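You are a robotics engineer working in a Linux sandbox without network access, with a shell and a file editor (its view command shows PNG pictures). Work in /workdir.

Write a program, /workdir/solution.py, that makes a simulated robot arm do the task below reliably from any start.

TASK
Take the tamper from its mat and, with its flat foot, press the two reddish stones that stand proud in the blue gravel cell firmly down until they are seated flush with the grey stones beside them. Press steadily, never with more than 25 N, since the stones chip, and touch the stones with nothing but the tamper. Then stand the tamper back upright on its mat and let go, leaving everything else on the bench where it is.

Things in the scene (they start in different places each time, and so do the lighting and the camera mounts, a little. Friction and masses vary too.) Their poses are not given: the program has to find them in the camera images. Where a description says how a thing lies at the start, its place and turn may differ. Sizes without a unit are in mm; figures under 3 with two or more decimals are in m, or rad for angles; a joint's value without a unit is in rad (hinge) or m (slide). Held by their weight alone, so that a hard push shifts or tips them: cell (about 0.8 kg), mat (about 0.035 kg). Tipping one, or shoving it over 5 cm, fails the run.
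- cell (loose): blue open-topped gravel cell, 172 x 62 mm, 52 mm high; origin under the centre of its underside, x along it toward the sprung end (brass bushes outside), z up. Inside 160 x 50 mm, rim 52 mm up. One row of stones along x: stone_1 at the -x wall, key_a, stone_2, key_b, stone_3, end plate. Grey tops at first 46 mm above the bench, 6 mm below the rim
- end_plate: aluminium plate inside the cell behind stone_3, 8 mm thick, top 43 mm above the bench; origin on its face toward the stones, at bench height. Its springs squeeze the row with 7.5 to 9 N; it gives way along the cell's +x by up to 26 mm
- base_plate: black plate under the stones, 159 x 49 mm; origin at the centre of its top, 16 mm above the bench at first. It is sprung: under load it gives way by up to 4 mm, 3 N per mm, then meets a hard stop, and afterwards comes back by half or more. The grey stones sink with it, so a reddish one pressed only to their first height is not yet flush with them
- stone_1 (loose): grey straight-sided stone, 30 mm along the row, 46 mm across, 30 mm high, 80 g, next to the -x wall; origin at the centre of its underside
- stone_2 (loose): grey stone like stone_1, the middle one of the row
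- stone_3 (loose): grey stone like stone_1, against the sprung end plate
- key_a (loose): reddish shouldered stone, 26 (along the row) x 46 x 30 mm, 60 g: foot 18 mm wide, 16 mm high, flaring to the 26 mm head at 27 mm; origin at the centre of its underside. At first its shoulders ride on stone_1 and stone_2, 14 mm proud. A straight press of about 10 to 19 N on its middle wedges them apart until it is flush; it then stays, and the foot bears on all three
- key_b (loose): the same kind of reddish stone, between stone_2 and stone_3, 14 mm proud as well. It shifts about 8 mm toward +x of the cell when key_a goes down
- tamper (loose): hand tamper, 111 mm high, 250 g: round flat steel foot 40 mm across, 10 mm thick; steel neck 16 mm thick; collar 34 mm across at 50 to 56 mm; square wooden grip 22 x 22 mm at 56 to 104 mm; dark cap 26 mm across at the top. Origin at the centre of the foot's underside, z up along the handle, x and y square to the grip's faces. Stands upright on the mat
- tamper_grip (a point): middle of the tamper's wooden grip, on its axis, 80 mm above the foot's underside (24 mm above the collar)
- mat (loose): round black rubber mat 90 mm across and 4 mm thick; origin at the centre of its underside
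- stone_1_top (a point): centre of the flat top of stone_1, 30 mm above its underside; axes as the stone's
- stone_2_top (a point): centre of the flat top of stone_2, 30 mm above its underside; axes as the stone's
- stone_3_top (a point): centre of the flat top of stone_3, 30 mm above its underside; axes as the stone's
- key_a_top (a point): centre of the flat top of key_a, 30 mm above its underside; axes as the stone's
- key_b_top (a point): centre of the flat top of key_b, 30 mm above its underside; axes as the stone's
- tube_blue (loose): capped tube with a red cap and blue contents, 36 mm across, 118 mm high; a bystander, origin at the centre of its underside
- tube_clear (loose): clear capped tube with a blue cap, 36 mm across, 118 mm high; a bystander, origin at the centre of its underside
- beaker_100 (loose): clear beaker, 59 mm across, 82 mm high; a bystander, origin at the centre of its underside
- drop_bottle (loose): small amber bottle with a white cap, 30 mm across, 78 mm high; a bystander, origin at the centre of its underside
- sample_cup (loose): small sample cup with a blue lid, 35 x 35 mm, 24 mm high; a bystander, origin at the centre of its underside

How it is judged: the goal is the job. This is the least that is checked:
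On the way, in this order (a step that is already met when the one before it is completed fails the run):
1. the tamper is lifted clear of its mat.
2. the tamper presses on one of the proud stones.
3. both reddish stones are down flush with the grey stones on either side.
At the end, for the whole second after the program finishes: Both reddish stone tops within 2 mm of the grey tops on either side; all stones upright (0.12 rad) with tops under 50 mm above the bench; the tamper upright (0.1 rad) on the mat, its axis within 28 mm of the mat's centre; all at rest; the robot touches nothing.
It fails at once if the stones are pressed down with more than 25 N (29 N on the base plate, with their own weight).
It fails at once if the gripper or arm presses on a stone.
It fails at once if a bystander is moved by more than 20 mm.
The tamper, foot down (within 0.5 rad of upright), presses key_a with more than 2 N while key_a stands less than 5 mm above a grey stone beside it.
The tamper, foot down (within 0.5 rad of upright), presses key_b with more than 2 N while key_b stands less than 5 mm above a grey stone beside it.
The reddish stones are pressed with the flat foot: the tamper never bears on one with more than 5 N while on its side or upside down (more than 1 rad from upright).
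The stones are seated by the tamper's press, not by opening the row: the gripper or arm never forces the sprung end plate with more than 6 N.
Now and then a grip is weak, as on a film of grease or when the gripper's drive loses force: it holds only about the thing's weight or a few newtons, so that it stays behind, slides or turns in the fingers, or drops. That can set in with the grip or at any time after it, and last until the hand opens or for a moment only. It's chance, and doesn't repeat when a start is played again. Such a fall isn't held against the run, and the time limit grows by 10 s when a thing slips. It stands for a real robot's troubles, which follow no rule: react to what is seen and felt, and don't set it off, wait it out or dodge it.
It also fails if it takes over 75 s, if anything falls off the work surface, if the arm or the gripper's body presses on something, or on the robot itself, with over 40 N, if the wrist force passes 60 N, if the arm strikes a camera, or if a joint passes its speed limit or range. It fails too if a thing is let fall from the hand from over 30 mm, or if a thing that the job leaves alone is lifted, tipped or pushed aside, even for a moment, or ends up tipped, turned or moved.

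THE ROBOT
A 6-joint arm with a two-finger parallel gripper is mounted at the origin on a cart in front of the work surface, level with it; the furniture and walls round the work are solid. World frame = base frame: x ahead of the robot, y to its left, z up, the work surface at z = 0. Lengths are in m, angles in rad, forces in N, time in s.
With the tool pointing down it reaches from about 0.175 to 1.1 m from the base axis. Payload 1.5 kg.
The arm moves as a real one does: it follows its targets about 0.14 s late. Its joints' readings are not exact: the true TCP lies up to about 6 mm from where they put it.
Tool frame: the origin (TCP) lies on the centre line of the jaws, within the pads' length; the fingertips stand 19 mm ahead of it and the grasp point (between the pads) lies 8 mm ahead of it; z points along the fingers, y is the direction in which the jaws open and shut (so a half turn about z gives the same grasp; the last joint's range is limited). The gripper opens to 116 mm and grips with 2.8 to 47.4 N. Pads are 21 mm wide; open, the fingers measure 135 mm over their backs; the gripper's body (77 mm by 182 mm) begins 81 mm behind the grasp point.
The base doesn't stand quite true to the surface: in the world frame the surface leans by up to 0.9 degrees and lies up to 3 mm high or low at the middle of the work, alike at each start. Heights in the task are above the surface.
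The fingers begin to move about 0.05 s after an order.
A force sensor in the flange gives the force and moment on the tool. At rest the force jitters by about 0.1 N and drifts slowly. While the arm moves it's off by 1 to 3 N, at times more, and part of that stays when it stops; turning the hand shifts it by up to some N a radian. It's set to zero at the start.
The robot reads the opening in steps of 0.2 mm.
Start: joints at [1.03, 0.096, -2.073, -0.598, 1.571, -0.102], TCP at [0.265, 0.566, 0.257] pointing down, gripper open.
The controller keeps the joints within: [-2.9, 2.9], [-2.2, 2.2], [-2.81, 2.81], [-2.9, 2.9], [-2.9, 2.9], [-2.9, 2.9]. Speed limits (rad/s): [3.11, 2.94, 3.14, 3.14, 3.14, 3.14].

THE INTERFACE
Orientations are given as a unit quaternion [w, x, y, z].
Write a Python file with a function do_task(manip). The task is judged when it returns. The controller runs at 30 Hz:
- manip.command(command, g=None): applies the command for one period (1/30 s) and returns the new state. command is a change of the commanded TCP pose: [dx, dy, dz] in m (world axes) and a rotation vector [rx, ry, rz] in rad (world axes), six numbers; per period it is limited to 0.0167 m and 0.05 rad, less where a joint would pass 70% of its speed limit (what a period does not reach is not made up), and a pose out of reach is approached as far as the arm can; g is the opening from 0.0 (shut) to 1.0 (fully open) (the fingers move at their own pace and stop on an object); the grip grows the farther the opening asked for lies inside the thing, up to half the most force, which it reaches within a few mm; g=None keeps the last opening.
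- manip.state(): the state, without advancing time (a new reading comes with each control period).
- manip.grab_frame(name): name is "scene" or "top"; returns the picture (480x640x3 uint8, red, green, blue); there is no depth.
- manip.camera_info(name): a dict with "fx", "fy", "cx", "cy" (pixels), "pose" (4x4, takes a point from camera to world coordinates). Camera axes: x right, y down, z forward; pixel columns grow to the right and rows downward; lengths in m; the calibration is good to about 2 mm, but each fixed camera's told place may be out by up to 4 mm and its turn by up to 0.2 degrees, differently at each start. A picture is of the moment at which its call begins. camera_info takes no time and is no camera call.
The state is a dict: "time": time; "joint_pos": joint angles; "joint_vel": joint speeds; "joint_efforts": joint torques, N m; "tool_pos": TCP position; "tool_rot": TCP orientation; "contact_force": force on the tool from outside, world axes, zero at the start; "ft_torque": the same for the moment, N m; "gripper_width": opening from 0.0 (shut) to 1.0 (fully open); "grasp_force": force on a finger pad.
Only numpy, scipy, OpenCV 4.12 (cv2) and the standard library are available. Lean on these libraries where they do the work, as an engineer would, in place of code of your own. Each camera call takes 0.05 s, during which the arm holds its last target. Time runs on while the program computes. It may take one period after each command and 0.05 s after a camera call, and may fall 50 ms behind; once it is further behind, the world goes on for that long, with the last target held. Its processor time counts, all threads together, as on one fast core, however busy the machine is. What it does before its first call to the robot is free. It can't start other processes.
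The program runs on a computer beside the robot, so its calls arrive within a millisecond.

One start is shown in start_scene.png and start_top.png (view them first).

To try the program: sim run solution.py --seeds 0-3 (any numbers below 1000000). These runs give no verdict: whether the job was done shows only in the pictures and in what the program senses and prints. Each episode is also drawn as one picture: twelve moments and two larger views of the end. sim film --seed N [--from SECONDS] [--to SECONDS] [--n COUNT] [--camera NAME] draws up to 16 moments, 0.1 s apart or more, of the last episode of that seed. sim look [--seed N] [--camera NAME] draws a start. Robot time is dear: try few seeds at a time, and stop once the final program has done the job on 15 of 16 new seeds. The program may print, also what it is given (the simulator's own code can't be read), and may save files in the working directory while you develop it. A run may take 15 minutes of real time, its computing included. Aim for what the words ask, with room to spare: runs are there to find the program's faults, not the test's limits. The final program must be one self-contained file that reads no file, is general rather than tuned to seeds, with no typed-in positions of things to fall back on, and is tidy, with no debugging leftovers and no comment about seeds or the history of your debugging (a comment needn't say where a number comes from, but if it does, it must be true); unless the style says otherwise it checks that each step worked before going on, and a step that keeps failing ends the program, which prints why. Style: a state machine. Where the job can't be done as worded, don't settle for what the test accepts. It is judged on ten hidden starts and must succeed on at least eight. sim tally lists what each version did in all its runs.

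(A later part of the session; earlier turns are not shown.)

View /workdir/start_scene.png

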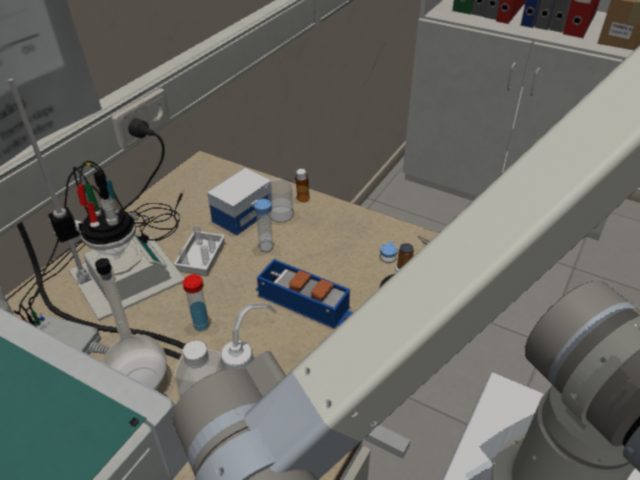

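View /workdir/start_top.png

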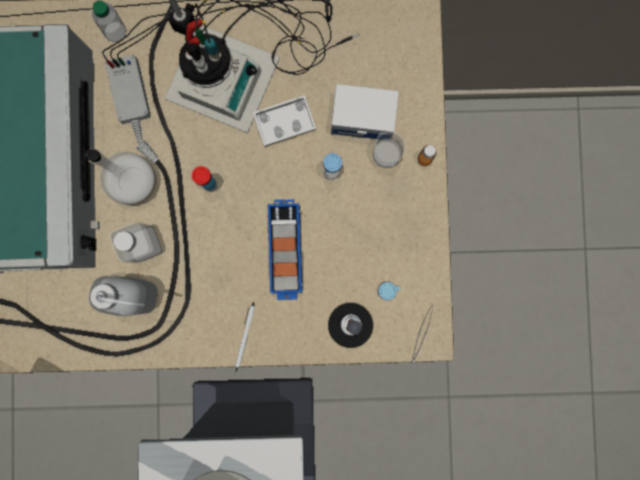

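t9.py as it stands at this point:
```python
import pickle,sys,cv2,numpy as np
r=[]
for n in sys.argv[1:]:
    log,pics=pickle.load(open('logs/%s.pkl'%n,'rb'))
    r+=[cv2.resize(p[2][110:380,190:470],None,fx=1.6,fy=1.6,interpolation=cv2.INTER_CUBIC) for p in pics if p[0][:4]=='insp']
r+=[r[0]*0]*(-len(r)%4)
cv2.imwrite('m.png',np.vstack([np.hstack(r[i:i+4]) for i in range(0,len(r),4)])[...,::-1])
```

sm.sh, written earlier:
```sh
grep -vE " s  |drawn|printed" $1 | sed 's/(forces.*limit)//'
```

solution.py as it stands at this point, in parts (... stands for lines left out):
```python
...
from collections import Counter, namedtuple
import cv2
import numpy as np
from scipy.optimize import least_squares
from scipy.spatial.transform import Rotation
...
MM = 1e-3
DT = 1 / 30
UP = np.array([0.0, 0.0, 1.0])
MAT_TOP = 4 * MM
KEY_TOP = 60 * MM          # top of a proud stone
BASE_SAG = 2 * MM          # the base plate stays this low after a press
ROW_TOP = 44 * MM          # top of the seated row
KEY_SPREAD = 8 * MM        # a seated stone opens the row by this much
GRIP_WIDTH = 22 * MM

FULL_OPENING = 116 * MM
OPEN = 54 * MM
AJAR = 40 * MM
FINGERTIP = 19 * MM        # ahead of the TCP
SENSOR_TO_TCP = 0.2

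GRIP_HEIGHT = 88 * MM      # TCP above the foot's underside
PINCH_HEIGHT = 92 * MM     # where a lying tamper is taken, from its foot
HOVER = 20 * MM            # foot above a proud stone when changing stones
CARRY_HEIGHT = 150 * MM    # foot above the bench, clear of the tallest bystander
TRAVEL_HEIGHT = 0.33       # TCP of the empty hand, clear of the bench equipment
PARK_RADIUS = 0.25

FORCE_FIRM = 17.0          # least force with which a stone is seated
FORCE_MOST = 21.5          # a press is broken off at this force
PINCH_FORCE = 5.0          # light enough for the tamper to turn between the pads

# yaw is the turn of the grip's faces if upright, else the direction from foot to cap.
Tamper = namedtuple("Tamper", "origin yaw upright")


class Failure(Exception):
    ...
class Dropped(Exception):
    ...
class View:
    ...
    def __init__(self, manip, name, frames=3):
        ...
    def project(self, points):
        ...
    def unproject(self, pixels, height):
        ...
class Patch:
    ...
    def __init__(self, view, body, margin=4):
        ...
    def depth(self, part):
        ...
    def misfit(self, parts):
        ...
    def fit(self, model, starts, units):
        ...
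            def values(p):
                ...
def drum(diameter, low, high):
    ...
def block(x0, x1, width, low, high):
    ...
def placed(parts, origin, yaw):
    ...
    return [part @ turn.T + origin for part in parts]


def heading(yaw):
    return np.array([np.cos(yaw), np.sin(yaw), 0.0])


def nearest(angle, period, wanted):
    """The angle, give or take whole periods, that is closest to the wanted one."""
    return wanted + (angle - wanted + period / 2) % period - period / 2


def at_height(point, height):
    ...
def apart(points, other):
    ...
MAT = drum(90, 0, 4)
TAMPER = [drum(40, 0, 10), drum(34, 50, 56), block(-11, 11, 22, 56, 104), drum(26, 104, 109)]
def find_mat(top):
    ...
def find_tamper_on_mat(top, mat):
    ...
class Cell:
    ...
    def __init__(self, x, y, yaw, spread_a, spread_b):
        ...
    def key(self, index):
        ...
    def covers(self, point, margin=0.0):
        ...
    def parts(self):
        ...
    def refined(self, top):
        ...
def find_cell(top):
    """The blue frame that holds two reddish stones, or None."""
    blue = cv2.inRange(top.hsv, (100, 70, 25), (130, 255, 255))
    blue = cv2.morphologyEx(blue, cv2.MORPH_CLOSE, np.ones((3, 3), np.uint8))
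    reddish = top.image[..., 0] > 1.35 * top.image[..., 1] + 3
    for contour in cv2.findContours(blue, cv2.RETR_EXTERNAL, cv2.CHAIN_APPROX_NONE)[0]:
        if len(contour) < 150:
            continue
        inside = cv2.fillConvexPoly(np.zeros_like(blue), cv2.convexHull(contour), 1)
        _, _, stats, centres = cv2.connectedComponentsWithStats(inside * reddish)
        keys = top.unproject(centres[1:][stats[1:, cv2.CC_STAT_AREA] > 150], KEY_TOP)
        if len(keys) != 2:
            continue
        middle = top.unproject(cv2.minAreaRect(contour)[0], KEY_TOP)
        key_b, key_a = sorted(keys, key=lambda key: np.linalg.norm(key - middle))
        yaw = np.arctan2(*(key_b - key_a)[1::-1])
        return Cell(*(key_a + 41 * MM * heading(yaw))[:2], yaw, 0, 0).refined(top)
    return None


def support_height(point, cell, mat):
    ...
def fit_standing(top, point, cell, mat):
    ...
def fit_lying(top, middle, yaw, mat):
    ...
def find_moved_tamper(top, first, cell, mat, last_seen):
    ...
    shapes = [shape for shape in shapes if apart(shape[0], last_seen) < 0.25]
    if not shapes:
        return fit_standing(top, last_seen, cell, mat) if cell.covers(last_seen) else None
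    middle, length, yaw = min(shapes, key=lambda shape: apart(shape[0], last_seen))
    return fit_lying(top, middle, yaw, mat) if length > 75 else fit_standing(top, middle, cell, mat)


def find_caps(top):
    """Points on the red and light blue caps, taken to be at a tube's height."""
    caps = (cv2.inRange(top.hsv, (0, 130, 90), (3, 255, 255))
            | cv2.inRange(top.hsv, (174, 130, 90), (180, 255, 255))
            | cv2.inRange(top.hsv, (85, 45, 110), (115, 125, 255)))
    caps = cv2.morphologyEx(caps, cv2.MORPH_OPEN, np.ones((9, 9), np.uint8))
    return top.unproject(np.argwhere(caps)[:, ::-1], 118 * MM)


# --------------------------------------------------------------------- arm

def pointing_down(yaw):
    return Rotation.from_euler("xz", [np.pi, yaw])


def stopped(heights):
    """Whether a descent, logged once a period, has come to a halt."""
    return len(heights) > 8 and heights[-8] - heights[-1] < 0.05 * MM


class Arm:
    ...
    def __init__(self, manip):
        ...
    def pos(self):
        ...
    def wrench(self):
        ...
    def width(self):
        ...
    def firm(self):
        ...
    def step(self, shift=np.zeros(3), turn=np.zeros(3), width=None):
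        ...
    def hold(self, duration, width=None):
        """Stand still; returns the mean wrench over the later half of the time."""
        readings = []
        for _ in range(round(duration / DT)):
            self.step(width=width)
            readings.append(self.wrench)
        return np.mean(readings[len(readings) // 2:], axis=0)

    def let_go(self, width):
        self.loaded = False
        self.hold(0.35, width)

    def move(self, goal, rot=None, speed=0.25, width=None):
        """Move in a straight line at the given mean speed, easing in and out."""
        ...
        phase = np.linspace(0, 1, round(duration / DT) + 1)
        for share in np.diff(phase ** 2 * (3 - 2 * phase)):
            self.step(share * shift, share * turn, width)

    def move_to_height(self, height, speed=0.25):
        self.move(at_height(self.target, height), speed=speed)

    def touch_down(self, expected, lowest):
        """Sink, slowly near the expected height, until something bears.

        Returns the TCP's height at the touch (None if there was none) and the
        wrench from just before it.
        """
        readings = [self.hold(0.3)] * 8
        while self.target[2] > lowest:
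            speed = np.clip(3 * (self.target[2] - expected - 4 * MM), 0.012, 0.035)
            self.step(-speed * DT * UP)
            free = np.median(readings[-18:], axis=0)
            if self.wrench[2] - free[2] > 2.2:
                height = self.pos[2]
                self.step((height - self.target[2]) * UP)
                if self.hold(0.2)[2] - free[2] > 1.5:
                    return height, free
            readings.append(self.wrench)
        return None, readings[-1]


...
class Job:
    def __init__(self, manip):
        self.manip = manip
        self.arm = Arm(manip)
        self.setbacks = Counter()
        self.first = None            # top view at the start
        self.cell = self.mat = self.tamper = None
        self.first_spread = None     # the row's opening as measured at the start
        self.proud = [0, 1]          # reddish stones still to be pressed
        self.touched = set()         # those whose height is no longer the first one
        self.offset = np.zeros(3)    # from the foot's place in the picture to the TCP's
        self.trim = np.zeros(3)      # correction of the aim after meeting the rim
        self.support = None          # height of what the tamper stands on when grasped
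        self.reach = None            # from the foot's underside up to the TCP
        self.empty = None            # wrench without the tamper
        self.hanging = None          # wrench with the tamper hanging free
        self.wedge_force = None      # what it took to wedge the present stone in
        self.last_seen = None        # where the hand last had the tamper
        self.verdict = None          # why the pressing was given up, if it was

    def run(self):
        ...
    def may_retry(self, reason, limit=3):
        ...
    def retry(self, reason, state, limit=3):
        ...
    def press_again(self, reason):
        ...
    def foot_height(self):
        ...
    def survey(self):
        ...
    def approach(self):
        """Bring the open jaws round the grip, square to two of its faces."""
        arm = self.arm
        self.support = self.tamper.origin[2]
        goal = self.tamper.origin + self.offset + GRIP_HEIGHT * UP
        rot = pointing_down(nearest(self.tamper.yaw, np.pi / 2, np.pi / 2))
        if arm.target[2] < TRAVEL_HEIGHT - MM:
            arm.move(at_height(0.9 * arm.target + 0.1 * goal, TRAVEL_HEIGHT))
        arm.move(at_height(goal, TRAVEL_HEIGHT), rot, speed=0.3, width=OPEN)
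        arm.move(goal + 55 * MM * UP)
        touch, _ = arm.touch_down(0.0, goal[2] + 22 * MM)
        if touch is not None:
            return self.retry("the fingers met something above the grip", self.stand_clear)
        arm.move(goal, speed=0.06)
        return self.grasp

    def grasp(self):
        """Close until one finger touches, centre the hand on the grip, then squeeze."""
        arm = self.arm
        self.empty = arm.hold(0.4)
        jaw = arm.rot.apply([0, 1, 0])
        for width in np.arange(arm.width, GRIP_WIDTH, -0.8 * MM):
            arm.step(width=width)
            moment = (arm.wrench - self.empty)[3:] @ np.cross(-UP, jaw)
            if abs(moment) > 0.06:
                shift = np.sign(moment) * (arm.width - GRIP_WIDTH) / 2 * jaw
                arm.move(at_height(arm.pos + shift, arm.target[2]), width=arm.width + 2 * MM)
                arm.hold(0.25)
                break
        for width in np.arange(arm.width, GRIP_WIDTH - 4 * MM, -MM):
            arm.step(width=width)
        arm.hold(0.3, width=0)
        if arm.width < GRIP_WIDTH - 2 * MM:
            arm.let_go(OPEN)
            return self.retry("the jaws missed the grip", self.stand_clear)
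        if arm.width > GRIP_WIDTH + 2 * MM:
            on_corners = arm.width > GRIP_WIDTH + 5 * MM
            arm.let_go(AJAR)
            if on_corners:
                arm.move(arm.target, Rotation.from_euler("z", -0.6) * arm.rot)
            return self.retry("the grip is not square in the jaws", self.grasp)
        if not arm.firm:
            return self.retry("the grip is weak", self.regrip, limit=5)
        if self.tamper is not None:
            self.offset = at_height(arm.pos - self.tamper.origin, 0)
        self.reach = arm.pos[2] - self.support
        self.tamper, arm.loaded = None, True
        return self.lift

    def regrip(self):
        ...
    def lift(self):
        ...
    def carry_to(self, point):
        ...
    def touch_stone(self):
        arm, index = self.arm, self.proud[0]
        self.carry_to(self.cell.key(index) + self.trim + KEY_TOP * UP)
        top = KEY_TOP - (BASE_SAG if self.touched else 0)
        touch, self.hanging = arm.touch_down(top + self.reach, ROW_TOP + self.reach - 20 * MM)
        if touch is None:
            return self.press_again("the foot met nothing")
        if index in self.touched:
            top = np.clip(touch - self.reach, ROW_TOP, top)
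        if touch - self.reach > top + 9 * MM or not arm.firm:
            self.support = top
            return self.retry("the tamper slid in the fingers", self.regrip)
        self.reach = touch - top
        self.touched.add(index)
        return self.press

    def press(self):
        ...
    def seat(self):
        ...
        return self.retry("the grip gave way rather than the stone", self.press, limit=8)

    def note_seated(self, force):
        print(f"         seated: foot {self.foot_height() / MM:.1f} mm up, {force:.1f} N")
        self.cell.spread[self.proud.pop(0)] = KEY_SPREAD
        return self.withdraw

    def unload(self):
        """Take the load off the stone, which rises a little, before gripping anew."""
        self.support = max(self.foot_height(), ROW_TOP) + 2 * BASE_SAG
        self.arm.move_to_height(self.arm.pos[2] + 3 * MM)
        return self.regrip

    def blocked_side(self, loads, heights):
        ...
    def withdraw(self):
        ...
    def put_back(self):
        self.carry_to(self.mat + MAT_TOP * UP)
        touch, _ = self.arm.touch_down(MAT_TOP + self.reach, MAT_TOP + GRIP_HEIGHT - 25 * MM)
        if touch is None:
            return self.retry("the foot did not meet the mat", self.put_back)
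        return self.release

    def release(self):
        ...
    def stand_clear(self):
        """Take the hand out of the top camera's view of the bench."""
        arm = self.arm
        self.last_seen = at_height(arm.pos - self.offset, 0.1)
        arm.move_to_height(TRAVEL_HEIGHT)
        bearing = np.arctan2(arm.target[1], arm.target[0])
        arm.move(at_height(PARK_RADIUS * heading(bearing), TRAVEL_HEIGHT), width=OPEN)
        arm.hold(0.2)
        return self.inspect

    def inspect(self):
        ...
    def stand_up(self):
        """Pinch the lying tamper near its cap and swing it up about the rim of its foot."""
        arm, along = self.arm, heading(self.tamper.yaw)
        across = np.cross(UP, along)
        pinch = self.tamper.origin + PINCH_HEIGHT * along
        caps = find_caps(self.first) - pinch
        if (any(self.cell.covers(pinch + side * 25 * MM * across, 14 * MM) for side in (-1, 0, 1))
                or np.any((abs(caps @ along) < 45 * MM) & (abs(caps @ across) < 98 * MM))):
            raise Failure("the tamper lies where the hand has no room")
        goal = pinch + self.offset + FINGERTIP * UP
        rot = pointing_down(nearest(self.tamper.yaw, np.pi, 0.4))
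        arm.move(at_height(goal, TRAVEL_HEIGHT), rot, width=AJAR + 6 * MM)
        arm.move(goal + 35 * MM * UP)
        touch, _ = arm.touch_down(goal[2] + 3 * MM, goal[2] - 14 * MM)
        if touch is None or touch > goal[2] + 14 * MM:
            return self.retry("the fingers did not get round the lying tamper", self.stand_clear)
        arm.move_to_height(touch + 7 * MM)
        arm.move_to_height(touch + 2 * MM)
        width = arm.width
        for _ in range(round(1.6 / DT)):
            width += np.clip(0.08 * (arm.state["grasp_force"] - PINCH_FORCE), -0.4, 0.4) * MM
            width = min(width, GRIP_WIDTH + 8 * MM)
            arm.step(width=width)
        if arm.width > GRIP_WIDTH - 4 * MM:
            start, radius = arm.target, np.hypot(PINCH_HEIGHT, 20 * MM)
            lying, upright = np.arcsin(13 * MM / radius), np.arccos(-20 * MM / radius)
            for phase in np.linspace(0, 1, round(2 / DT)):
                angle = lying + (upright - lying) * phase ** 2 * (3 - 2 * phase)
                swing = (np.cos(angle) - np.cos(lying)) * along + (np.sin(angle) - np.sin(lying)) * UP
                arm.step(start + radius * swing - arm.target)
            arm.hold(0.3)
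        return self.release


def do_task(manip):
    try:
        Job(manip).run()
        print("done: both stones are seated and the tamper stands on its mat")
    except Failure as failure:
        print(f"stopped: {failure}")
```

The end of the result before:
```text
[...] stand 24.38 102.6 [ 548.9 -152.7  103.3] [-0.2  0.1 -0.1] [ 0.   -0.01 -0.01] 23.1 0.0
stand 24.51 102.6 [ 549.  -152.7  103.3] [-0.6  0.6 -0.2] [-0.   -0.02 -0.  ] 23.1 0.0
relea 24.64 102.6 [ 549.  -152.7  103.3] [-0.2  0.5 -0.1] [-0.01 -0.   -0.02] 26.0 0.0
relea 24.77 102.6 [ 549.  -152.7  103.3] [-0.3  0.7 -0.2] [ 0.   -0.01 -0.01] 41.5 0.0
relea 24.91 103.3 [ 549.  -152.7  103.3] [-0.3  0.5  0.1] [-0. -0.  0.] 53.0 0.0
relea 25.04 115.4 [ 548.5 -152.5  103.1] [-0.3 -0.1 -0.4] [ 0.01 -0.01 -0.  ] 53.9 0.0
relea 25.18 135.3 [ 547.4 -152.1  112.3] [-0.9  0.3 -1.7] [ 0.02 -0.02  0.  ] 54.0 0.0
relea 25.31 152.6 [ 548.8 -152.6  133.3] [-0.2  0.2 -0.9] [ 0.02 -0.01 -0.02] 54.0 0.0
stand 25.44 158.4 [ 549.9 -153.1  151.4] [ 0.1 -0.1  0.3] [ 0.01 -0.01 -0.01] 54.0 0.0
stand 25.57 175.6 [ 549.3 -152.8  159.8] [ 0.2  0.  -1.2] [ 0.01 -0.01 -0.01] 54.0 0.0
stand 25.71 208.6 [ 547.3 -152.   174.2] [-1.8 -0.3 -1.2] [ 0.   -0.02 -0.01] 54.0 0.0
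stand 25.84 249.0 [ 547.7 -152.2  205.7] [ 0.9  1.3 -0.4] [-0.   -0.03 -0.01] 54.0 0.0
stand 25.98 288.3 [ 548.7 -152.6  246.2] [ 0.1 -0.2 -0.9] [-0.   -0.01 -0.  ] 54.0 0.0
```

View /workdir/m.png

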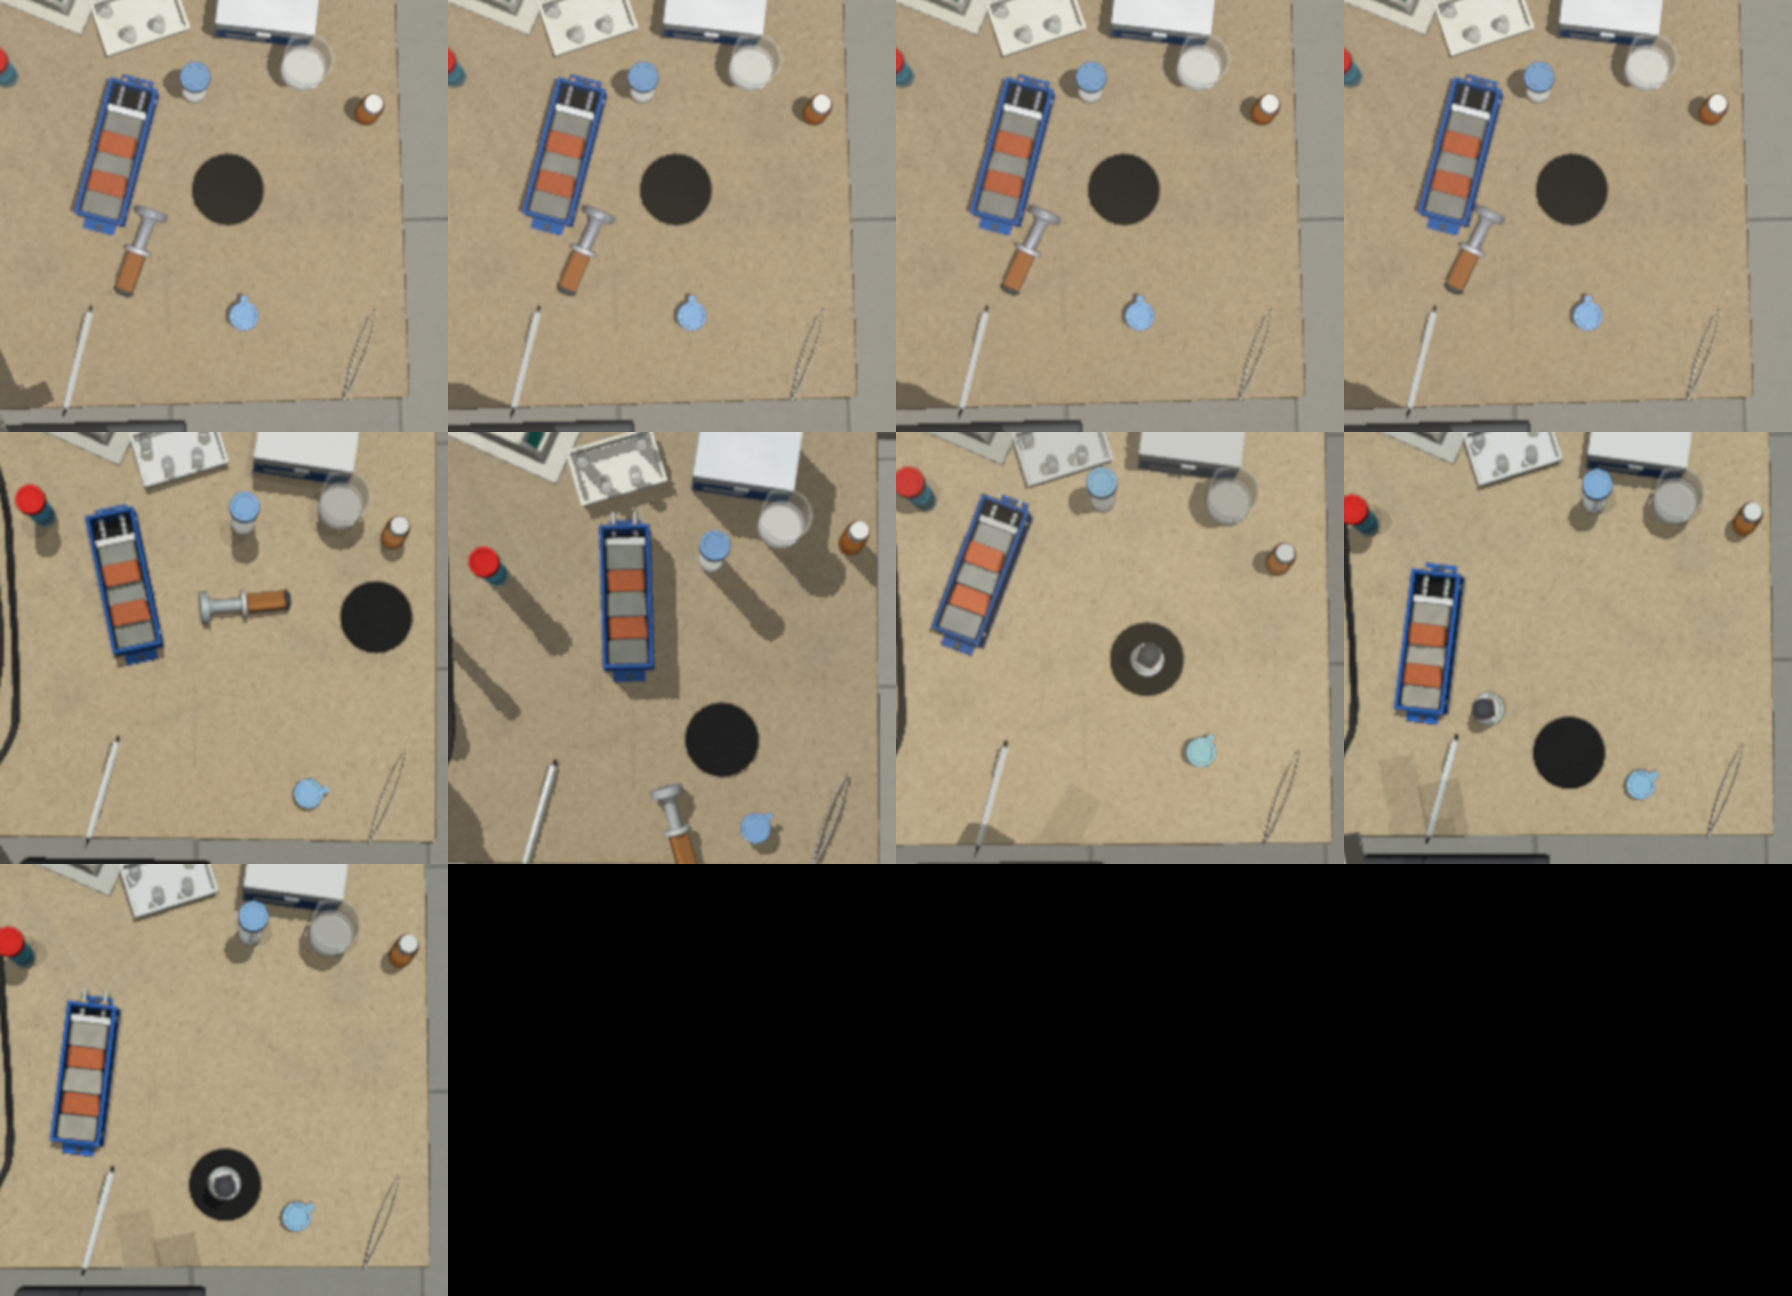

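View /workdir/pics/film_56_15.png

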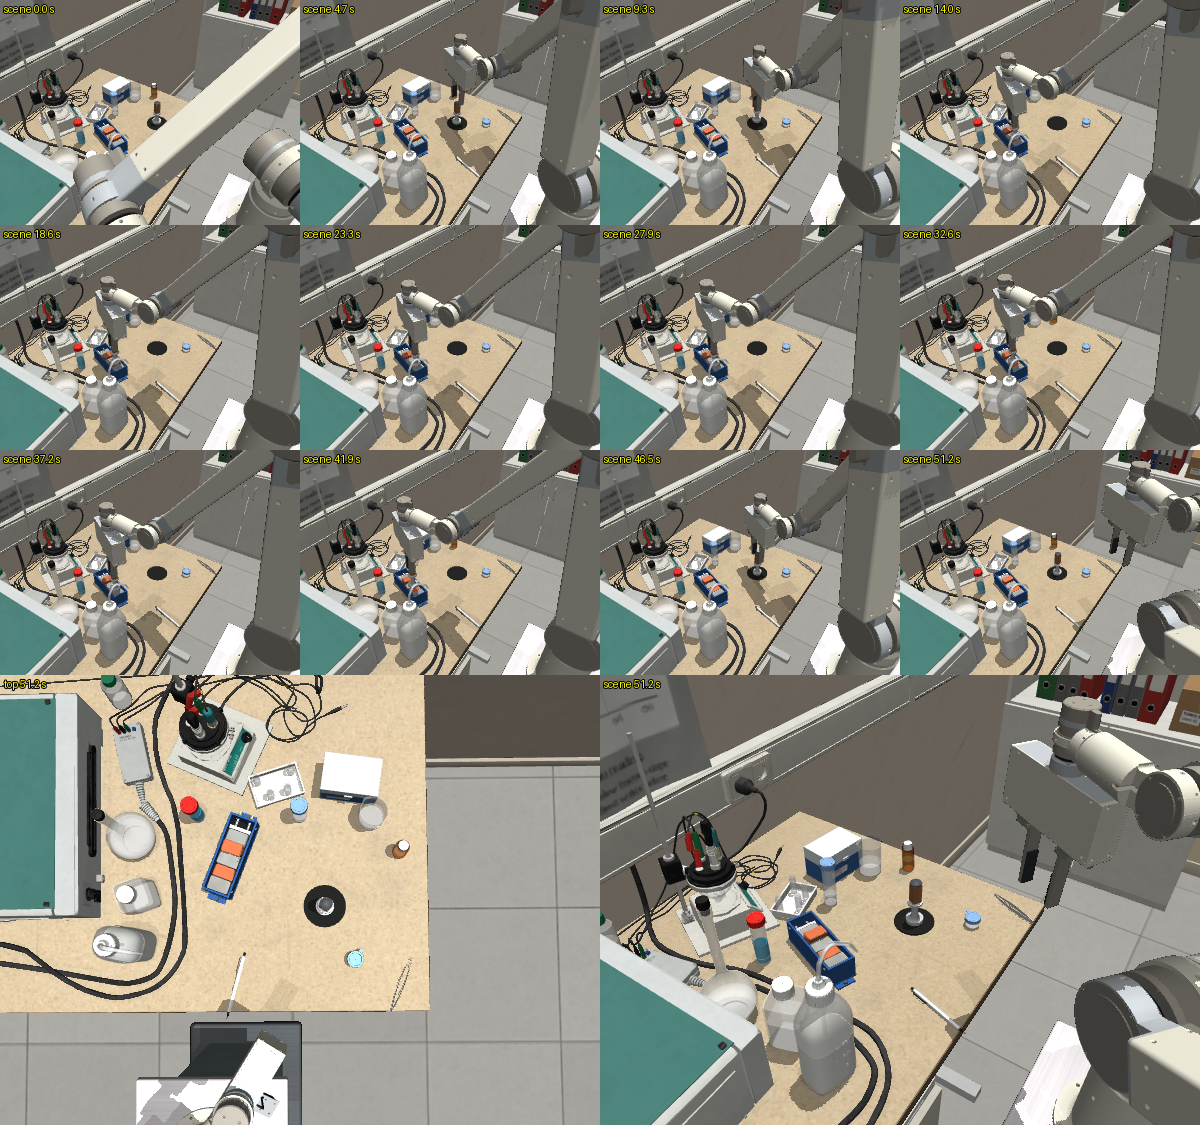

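```bash
cd /workdir; python3 - <<'E'
s=open('solution.py').read()
def rep(a,b):
    global s
    assert s.count(a)==1,(s.count(a),a); s=s.replace(a,b)
def between(a,b,t):
    global s
    i=s.index(a); j=s.index(b,i); s=s[:i]+t+s[j:]
between('def find_caps','# -----','''def cap_colours(view):
    return (cv2.inRange(view.hsv, (0, 120, 70), (3, 255, 255))
            | cv2.inRange(view.hsv, (174, 120, 70), (180, 255, 255))
            | cv2.inRange(view.hsv, (85, 45, 90), (115, 135, 255)))


def find_tube_caps(top, scene):
    """Points at a tube's height that are red or light blue in both views."""
    caps = cv2.morphologyEx(cap_colours(top), cv2.MORPH_OPEN, np.ones((9, 9), np.uint8))
    points = top.unproject(np.argwhere(caps)[:, ::-1], 118 * MM)
    caps = cv2.dilate(cap_colours(scene), np.ones((15, 15), np.uint8))
    cols, rows = np.clip(scene.project(points), 0, np.array(caps.shape[::-1]) - 1).astype(int).T
    return points[caps[rows, cols] > 0]


''')
rep('''def nearest(''','''def bearing(vector):
    return np.arctan2(vector[1], vector[0])


def nearest(''')
rep("np.arctan2(*(key_b - key_a)[1::-1])","bearing(key_b - key_a)")
rep('''        bearing = np.arctan2(arm.target[1], arm.target[0])
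        arm.move(at_height(PARK_RADIUS * heading(bearing), TRAVEL_HEIGHT), width=OPEN)''','''        arm.move(at_height(PARK_RADIUS * heading(bearing(arm.target)), TRAVEL_HEIGHT), width=OPEN)''')
between('def pointing_down','def stopped','''def pointing_down(yaw, period, places):
    """The hand turned to yaw, give or take whole periods, with its jaws opening about
    along x, as far as the last joint's range allows at all the places."""
    wanted = min(np.pi / 2, min(map(bearing, places)) + WRIST_RANGE - period / 2)
    return Rotation.from_euler("xz", [np.pi, nearest(yaw, period, wanted)])


def collapsed(forces):
    """Whether a force, logged once a period, has just fallen sharply."""
    return forces[-1] < max(forces[-5:]) - 5


''')
rep("pointing_down(nearest(self.tamper.yaw, np.pi / 2, np.pi / 2))","pointing_down(self.tamper.yaw, np.pi / 2, [goal, self.mat, self.cell.origin])")
rep("pointing_down(nearest(self.tamper.yaw, np.pi, 0.4))","pointing_down(self.tamper.yaw, np.pi, [pinch, self.tamper.origin])")
rep("SENSOR_TO_TCP = 0.2\n","SENSOR_TO_TCP = 0.2\nWRIST_RANGE = 2.7          # usable part of the last joint's range\n")
rep("PINCH_FORCE = 5.0 ","PINCH_FORCE = 9.0 ")
rep("def touch_down(self, expected, lowest):","def touch_down(self, expected, lowest, slowest=0.012):")
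rep("4 * MM), 0.012, 0.035)","4 * MM), slowest, 0.035)")
rep("        self.empty = None ","        self.gauged = True           # whether the reach is known to a few mm\n        self.empty = None ")
rep("        self.support = self.tamper.origin[2]\n","        self.support = self.tamper.origin[2]\n        self.gauged = self.support < ROW_TOP\n")
between('        if index in self.touched:','    def unload','''        early = touch - self.reach - top
        if early > 9 * MM or not arm.firm:
            self.support, self.gauged = top, False
            return self.retry("the tamper slid in the fingers", self.regrip)
        if index not in self.touched:
            self.touched.add(index)
            if early > -4.5 * MM:
                self.reach += early
            else:
                self.gauged = False
        return self.press

    def down_on_row(self):
        """Whether the foot may be as low as the grey stones."""
        return self.foot_height() < ROW_TOP + (1.5 if self.gauged else 12) * MM

    def press(self):
        """Wedge the stone in, more slowly as the force grows and giving way sideways."""
        arm = self.arm
        loads, forces, heights, peak = [], [], [], 0.0
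        for _ in range(round(25 / DT)):
            loads.append(arm.wrench - self.hanging)
            forces.append(loads[-1][2])
            heights.append(self.foot_height())
            if not arm.firm or heights[-1] < ROW_TOP - 22 * MM:
                return self.retry("the grip is weak", self.unload, limit=5)
            if collapsed(forces):   # the stone's shoulders have passed the grey stones
                self.wedge_force = peak
                return self.seat
            peak = max(peak, np.mean(forces[-3:]))
            if peak > FORCE_MOST or (peak > FORCE_FIRM and stopped(heights)):
                break
            sink = np.clip(0.5 * (20.5 - peak), 0.9, 7)
            sideways = loads[-1][:2] - np.clip(loads[-1][:2], -0.5, 0.5)
            if self.down_on_row():   # the hard stop may be near
                sink, sideways = np.clip(0.35 * (19 - peak), 0.9, 3), np.zeros(2)
            arm.step(np.r_[np.clip(0.8 * sideways, -sink, sink), -sink] * MM * DT)
        else:
            return self.press_again("the stone does not come to a stop")
        if self.down_on_row():
            return self.note_seated(peak)
        self.trim -= 4 * MM * self.blocked_side(np.array(loads), np.array(heights))
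        return self.press_again("the foot stopped short of the grey stones")

    def seat(self):
        """Creep on until the foot bears on all three stones, harder than the wedging took."""
        arm = self.arm
        enough = np.clip(self.wedge_force + 1.5, FORCE_FIRM, FORCE_MOST - 2)
        start, forces, heights = self.foot_height(), [], []
        arm.hold(0.3)
        for _ in range(round(10 / DT)):
            forces.append(arm.wrench[2] - self.hanging[2])
            heights.append(self.foot_height())
            force = np.mean(forces[-3:])
            if collapsed(forces):
                return self.retry("the force fell once more", self.seat, limit=8)
            if not arm.firm or start - heights[-1] > 6.5 * MM or not self.down_on_row():
                break
            if force > enough or (force > FORCE_FIRM and stopped(heights)):
                return self.note_seated(force)
            arm.step(-np.clip(0.3 * (17 - force), 0.7, 3) * MM * DT * UP)
        return self.retry("the grip gave way rather than the stone", self.press, limit=8)

    def note_seated(self, force):
        print(f"         seated: foot {self.foot_height() / MM:.1f} mm up, {force:.1f} N")
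        self.cell.spread[self.proud.pop(0)] = KEY_SPREAD
        self.reach = self.arm.pos[2] - (ROW_TOP - BASE_SAG)
        self.gauged = True
        return self.withdraw

''')
rep("+ 2 * BASE_SAG\n","+ 2 * BASE_SAG\n        self.gauged = False\n")
rep("self.arm.touch_down(MAT_TOP + self.reach, MAT_TOP + GRIP_HEIGHT - 25 * MM)","self.arm.touch_down(MAT_TOP + self.reach + 8 * MM, GRIP_HEIGHT - 22 * MM)")
rep("find_caps(self.first) - pinch",'find_tube_caps(self.first, View(self.manip, "scene")) - pinch')
between("        arm.move(goal + 35 * MM * UP)","def do_task",'''        arm.move(goal + 35 * MM * UP)
        touch, _ = arm.touch_down(goal[2] + 2 * MM, goal[2] - 12 * MM, slowest=0.004)
        if touch is None or touch > goal[2] + 14 * MM:
            return self.retry("the fingers did not get round the lying tamper", self.stand_clear)
        arm.move_to_height(touch + 6 * MM)
        arm.move_to_height(touch + MM)
        return self.swing_up

    def swing_up(self):
        """Pinch the tamper lightly and swing it upright about the rim of its foot."""
        arm, along = self.arm, heading(self.tamper.yaw)
        arm.squeeze()
        if arm.width < GRIP_WIDTH - 2 * MM:
            return self.retry("the jaws missed the grip", self.release)
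        start, radius = arm.target, np.hypot(PINCH_HEIGHT, 20 * MM)
        lying, upright = np.arcsin(13 * MM / radius), np.arccos(-20 * MM / radius)
        inside = 0.8 * MM
        for phase in np.clip(np.arange(-0.25, 1.15, DT / 2.2), 0, 1):
            angle = lying + (upright - lying) * phase ** 2 * (3 - 2 * phase)
            swing = (np.cos(angle) - np.cos(lying)) * along + (np.sin(angle) - np.sin(lying)) * UP
            inside += 0.004 * MM * (PINCH_FORCE - arm.state["grasp_force"])
            arm.step(start + radius * swing - arm.target, width=max(arm.width - inside, 0))
        return self.release


''')
rep('''        """Pinch the lying tamper near its cap and swing it up about the rim of its foot."""''','''        """Bring the open jaws round the lying tamper, near its cap and just off the bench."""''')
s=s.replace('stand_up','straddle')
rep('''        for width in np.arange(arm.width, GRIP_WIDTH - 4 * MM, -MM):
            arm.step(width=width)
        arm.hold(0.3, width=0)
''','''        arm.squeeze()
''')
rep('''    def let_go(''','''    def squeeze(self):
        for width in np.arange(self.width, GRIP_WIDTH - 4 * MM, -MM):
            self.step(width=width)
        self.hold(0.3, width=0)

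    def let_go(''')
open('solution.py','w').write(s)
t=open('inj.txt').read()
i=t.index('MODES='); j=t.index('_cmd=')
t=t[:i]+'''MODES={'453642':('touch_stone',1,1.5,'blip'),'469831':('touch_stone',1,1.0,'drop'),'459079':('put_back',1,1.4,'drop'),
 '463010':('press',1,3.0,'grease'),'480929':('rim',9),'457108':('touch_stone',1,2.2,'drop'),'459468':('touch_stone',1,2.8,'grease'),'456273':('press',1,4.5,'blip')}
'''+t[j:]
t=t.replace("            else:\n","            elif m[3]=='blip' and t>_S['on']+.08: _S['done']=True; g=0\n            else:\n")
t=t.replace("    return _cmd(s,c,g)\n","    st=_cmd(s,c,g)\n    return dict(st,grasp_force=23.) if _S['on'] and m[3]=='blip' and t<_S['on']+.5 else st\n")
open('inj.txt','w').write(t)
E
cat solution.py wrap.txt inj.txt > inj.py; sim run inj.py --seeds 9-16 > r.txt; sh sm.sh r.txt; grep drawn r.txt | head -1;python3 t9.py 469831 459079 457108 459468
```

View /workdir/m.png

```text
seed 9: ran (16.27 s, 0.75 s of it while the program computed)
  peaks : {'wrist_N': 3.47, 'joint_speed': 0.4}
    log 453642
    INJECT ('touch_stone', 1, 1.5, 'blip')
             the tamper slipped out of the hand
             the tamper lies on its side
    stopped: the tamper lies where the hand has no room
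    WEAK 11.7 11.8 6
    PEAKS []
seed 10: ran (57.89 s, 2.17 s of it while the program computed)
  peaks : {'wrist_N': 15.28, 'joint_speed': 0.47}
    log 469831
    INJECT ('touch_stone', 1, 1.0, 'drop')
             the tamper slipped out of the hand
             the tamper lies on its side
             the hand does not open
             the tamper lies on its side
             the hand does not open
             the tamper lies on its side
             the tamper is not to be seen
             the tamper is not to be seen
             the tamper is not to be seen
             the tamper is not to be seen
    stopped: the tamper is not to be seen
    WEAK 10.7 11.1 13
    PEAKS []
seed 11: ran (70.08 s, 1.5 s of it while the program computed)
  peaks : {'wrist_N': 16.48, 'joint_speed': 0.5}
    log 459079
    INJECT ('put_back', 1, 1.4, 'drop')
             seated: foot 42.2 mm up, 17.1 N
             seated: foot 41.5 mm up, 17.1 N
             the tamper slipped out of the hand
             the tamper lies on its side
             the tamper has to be fetched again
             row opened by 18.2 mm, tamper 1.9 mm from the mat's centre
    done: both stones are seated and the tamper stands on its mat
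    WEAK 9.1 35.8 13
    PEAKS [17.3, 17.9]
seed 12: ran (68.6 s, 0.57 s of it while the program computed)
  peaks : {'wrist_N': 16.92, 'joint_speed': 0.41}
    log 463010
    INJECT ('press', 1, 3.0, 'grease')
             the grip gave way rather than the stone
             seated: foot 31.6 mm up, 18.9 N
             the tamper stayed behind
             seated: foot 41.6 mm up, 18.6 N
             row opened by 16.1 mm, tamper 1.5 mm from the mat's centre
    done: both stones are seated and the tamper stands on its mat
    WEAK 17.9 38.8 499
    PEAKS [19.1, 2.8, 19.1]
seed 13: ran (50.6 s, 0.8 s of it while the program computed)
  peaks : {'wrist_N': 18.12, 'joint_speed': 0.47}
    log 480929
    INJECT ('rim', 9)
             the foot stopped short of the grey stones
             seated: foot 41.9 mm up, 17.0 N
             seated: foot 41.6 mm up, 17.3 N
             row opened by 15.9 mm, tamper 0.5 mm from the mat's centre
    done: both stones are seated and the tamper stands on its mat
    PEAKS [20.4, 17.1, 18.0]
seed 14: ran (54.59 s, 0.76 s of it while the program computed)
  peaks : {'wrist_N': 16.02, 'joint_speed': 0.51}
    log 457108
    INJECT ('touch_stone', 1, 2.2, 'drop')
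             the tamper slid in the fingers
             seated: foot 48.5 mm up, 18.8 N
             seated: foot 41.7 mm up, 18.1 N
             row opened by 16.7 mm, tamper 1.4 mm from the mat's centre
    done: both stones are seated and the tamper stands on its mat
    WEAK 12.2 12.5 11
    PEAKS [19.3, 18.3]
seed 15: ran (53.02 s, 0.72 s of it while the program computed)
  peaks : {'wrist_N': 15.94, 'joint_speed': 0.41}
    log 459468
    INJECT ('touch_stone', 1, 2.8, 'grease')
             the tamper slid in the fingers
             seated: foot 46.6 mm up, 17.6 N
             seated: foot 41.4 mm up, 17.5 N
             row opened by 15.6 mm, tamper 0.7 mm from the mat's centre
    done: both stones are seated and the tamper stands on its mat
    WEAK 12.4 12.7 9
    PEAKS [17.7, 18.1]
seed 16: ran (51.19 s, 0.56 s of it while the program computed)
  peaks : {'wrist_N': 17.11, 'joint_speed': 0.52}
    log 456273
    INJECT ('press', 1, 4.5, 'blip')
             the grip gave way rather than the stone
             seated: foot 38.4 mm up, 19.4 N
             the force fell once more
             seated: foot 41.8 mm up, 17.8 N
             row opened by 16.1 mm, tamper 1.3 mm from the mat's centre
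    done: both stones are seated and the tamper stands on its mat
    WEAK 18.8 18.8 1
    PEAKS [19.7, 3.5, 18.4]
8 run
seed 9 drawn, picture: /workdir/pics/film_64_9.png
```

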